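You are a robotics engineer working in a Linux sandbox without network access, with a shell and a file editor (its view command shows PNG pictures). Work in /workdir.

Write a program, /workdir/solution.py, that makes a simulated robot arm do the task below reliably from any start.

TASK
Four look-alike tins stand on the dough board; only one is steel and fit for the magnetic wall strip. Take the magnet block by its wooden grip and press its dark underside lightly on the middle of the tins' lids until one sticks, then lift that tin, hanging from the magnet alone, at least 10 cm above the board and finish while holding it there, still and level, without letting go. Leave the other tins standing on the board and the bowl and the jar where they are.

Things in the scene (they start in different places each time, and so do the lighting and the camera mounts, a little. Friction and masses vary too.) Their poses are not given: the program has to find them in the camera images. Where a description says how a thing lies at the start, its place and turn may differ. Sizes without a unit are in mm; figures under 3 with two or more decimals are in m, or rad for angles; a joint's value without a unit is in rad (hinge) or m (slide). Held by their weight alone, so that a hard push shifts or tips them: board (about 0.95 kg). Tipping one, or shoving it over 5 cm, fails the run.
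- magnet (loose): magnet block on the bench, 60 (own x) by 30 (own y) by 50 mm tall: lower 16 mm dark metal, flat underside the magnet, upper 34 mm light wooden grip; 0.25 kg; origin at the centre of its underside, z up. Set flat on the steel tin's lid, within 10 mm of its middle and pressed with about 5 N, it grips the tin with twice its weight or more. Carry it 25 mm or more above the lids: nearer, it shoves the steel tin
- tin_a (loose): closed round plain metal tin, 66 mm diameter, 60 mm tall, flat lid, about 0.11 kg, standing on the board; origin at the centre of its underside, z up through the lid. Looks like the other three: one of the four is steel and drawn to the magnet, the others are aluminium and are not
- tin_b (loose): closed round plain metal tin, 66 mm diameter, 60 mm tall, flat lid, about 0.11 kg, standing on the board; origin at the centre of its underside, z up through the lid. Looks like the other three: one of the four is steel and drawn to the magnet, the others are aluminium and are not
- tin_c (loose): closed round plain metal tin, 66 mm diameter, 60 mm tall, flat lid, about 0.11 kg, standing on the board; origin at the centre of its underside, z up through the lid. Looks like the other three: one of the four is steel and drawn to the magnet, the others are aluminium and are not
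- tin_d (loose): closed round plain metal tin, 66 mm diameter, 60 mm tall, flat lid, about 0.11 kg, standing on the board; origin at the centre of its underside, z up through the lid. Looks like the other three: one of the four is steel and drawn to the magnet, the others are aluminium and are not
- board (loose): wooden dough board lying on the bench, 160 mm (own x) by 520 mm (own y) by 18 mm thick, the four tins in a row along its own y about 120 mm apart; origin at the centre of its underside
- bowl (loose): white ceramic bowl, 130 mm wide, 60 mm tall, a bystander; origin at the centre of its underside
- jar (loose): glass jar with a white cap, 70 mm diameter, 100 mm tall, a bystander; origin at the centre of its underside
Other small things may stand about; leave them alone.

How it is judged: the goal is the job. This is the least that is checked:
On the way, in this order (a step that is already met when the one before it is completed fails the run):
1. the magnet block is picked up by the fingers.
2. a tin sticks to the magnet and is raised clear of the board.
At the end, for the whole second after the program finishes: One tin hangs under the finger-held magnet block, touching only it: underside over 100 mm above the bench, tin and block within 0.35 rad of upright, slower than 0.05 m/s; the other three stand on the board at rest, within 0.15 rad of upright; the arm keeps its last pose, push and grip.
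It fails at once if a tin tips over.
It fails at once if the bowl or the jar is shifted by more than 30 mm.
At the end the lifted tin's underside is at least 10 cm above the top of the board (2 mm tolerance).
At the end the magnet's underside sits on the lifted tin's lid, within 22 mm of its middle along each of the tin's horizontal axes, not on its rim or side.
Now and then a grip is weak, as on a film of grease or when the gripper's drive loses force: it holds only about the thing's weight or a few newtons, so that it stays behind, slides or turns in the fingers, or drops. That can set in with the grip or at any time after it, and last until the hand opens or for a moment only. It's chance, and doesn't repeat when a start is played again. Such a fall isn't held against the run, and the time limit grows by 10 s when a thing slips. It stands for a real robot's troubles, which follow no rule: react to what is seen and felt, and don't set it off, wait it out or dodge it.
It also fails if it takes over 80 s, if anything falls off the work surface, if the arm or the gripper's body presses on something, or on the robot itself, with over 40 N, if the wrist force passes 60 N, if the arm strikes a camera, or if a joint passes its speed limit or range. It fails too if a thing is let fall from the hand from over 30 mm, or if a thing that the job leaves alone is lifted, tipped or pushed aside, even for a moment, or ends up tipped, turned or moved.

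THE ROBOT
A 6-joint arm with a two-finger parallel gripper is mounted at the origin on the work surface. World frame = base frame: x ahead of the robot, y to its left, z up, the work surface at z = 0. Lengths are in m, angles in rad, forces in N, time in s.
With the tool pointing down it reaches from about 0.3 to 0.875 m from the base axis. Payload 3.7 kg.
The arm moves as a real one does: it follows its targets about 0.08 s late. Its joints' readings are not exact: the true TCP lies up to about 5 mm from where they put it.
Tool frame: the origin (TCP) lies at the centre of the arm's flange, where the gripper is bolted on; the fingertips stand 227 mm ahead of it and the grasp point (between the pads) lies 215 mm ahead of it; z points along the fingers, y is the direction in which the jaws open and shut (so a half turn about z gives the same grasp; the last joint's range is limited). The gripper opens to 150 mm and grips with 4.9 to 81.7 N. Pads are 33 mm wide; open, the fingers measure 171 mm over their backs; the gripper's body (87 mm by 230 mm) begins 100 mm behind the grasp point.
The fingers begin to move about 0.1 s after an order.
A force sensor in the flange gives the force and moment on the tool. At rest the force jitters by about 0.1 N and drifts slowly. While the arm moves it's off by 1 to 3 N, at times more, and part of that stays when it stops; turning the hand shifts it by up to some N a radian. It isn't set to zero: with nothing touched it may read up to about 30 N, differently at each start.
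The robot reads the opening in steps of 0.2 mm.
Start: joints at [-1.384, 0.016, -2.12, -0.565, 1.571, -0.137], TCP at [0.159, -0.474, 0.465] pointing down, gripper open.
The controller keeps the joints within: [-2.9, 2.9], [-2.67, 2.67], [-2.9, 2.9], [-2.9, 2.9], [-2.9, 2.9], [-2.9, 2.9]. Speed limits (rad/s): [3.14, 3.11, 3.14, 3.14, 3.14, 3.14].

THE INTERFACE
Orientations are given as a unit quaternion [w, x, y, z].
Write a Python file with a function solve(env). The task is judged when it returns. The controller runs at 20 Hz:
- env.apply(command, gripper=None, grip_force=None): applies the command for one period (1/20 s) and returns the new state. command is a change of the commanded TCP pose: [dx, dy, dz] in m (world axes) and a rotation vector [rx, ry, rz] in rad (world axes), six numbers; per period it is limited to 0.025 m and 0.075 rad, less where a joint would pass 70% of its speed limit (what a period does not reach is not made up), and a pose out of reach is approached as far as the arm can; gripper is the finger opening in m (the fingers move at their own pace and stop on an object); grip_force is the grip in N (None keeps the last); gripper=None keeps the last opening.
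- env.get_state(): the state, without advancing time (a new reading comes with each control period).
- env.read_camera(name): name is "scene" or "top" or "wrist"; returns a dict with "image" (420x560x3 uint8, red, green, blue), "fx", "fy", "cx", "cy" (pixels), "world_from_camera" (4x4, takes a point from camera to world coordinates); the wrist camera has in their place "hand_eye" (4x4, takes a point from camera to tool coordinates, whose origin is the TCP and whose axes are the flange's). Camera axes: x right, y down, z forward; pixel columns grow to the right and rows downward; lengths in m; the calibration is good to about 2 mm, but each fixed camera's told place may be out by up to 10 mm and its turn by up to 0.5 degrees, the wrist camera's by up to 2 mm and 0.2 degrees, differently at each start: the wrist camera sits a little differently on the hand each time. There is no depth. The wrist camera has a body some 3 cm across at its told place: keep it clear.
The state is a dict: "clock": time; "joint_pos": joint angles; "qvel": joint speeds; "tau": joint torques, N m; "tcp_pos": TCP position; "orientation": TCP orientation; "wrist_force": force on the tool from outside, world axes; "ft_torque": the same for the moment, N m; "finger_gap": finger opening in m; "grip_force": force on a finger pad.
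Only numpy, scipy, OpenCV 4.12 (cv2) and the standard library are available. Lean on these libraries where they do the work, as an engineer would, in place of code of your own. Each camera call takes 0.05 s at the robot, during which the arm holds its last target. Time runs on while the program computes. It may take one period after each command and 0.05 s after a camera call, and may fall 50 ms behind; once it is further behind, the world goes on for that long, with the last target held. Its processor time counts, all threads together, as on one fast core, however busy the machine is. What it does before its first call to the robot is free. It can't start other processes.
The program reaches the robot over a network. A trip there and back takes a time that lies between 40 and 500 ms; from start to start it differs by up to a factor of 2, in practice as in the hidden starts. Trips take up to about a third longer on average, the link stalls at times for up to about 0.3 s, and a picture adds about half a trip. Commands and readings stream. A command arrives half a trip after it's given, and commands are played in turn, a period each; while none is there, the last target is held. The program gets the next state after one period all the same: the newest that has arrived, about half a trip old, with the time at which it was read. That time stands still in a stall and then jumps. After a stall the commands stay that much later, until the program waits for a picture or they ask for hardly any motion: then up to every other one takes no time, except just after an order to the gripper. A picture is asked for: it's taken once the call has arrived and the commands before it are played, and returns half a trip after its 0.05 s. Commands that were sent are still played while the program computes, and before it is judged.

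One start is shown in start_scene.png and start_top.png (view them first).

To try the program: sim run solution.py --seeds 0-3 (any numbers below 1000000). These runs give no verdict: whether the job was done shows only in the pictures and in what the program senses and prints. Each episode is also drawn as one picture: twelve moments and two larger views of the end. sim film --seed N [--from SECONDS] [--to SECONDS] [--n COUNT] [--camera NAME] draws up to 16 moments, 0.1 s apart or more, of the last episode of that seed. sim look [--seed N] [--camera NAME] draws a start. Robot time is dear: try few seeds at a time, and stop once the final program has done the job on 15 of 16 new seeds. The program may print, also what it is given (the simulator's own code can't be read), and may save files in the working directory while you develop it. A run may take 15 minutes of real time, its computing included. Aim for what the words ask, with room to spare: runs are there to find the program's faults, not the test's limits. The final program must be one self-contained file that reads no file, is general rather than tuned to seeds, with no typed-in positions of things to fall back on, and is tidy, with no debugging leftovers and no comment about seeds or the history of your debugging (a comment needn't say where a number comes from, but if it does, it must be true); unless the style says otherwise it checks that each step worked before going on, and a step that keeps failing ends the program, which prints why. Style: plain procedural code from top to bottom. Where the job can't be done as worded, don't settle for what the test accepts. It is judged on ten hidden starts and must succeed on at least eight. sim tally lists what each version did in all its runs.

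View /workdir/start_scene.png

View /workdir/start_top.png

```bash
cd /workdir; ls -la; sim --help; sim run --help; sim look --help; sim film --help; nproc; python3 -V
```

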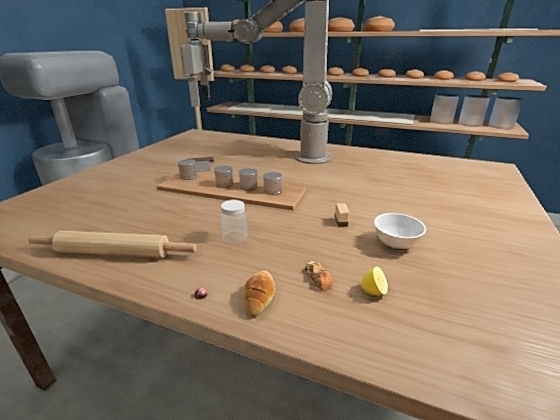

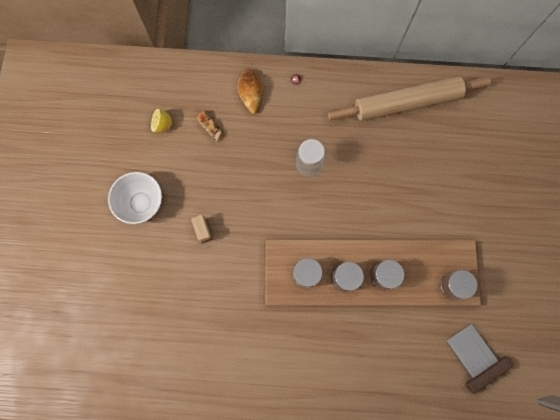

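```text
total 616
drwxr-xr-x  3 agent agent   4096 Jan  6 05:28 .
drwxr-xr-x 23 root  root    4096 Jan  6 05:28 ..
drwxr-xr-x  2 agent agent   4096 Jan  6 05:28 pics
-rw-r--r--  1 agent agent 330681 Jan  1  1970 start_scene.png
-rw-r--r--  1 agent agent 283014 Jan  1  1970 start_top.png
usage: sim [-h] {run,look,film,tally} ...

positional arguments:
  {run,look,film,tally}

options:
  -h, --help            show this help message and exit
usage: sim run [-h] [--seeds SEEDS] [--film] program

positional arguments:
  program

options:
  -h, --help     show this help message and exit
  --seeds SEEDS
  --film
usage: sim look [-h] [--seed SEED] [--camera CAMERA]

options:
  -h, --help       show this help message and exit
  --seed SEED
  --camera CAMERA
usage: sim film [-h] [--seed SEED] [--from START] [--to STOP] [--n N]
                [--camera CAMERA]

options:
  -h, --help       show this help message and exit
  --seed SEED
  --from START
  --to STOP
  --n N
  --camera CAMERA
4
Python 3.13.15
```

```bash
cd /workdir; for s in 1 2 3; do sim look --seed $s --camera top; done; sim look --seed 1 --camera wrist; sim look --seed 1; ls pics; sim tally
```

```text
picture: /workdir/pics/look_1.png
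picture: /workdir/pics/look_2.png
picture: /workdir/pics/look_3.png
picture: /workdir/pics/look_4.png
picture: /workdir/pics/look_5.png
look_1.png
look_2.png
look_3.png
look_4.png
look_5.png
no runs yet
```

```bash
cd /workdir; for s in 4 5 6 7 8 9; do sim look --seed $s --camera top; done; python3 -c "
import cv2,numpy as np
L=[cv2.imread(f'pics/look_{i}.png') for i in [1,2,3,6,7,8,9,10,11]]
print([l.shape for l in L])
cv2.imwrite('m.png',np.vstack([np.hstack(L[i:i+3]) for i in (0,3,6)]))
cv2.imwrite('m2.png',np.hstack([cv2.imread(f'pics/look_{i}.png') for i in (4,5)]))
"
```

View /workdir/m.png

View /workdir/m2.png

```text
picture: /workdir/pics/look_6.png
picture: /workdir/pics/look_7.png
picture: /workdir/pics/look_8.png
picture: /workdir/pics/look_9.png
picture: /workdir/pics/look_10.png
picture: /workdir/pics/look_11.png
[(420, 560, 3), (420, 560, 3), (420, 560, 3), (420, 560, 3), (420, 560, 3), (420, 560, 3), (420, 560, 3), (420, 560, 3), (420, 560, 3)]
```

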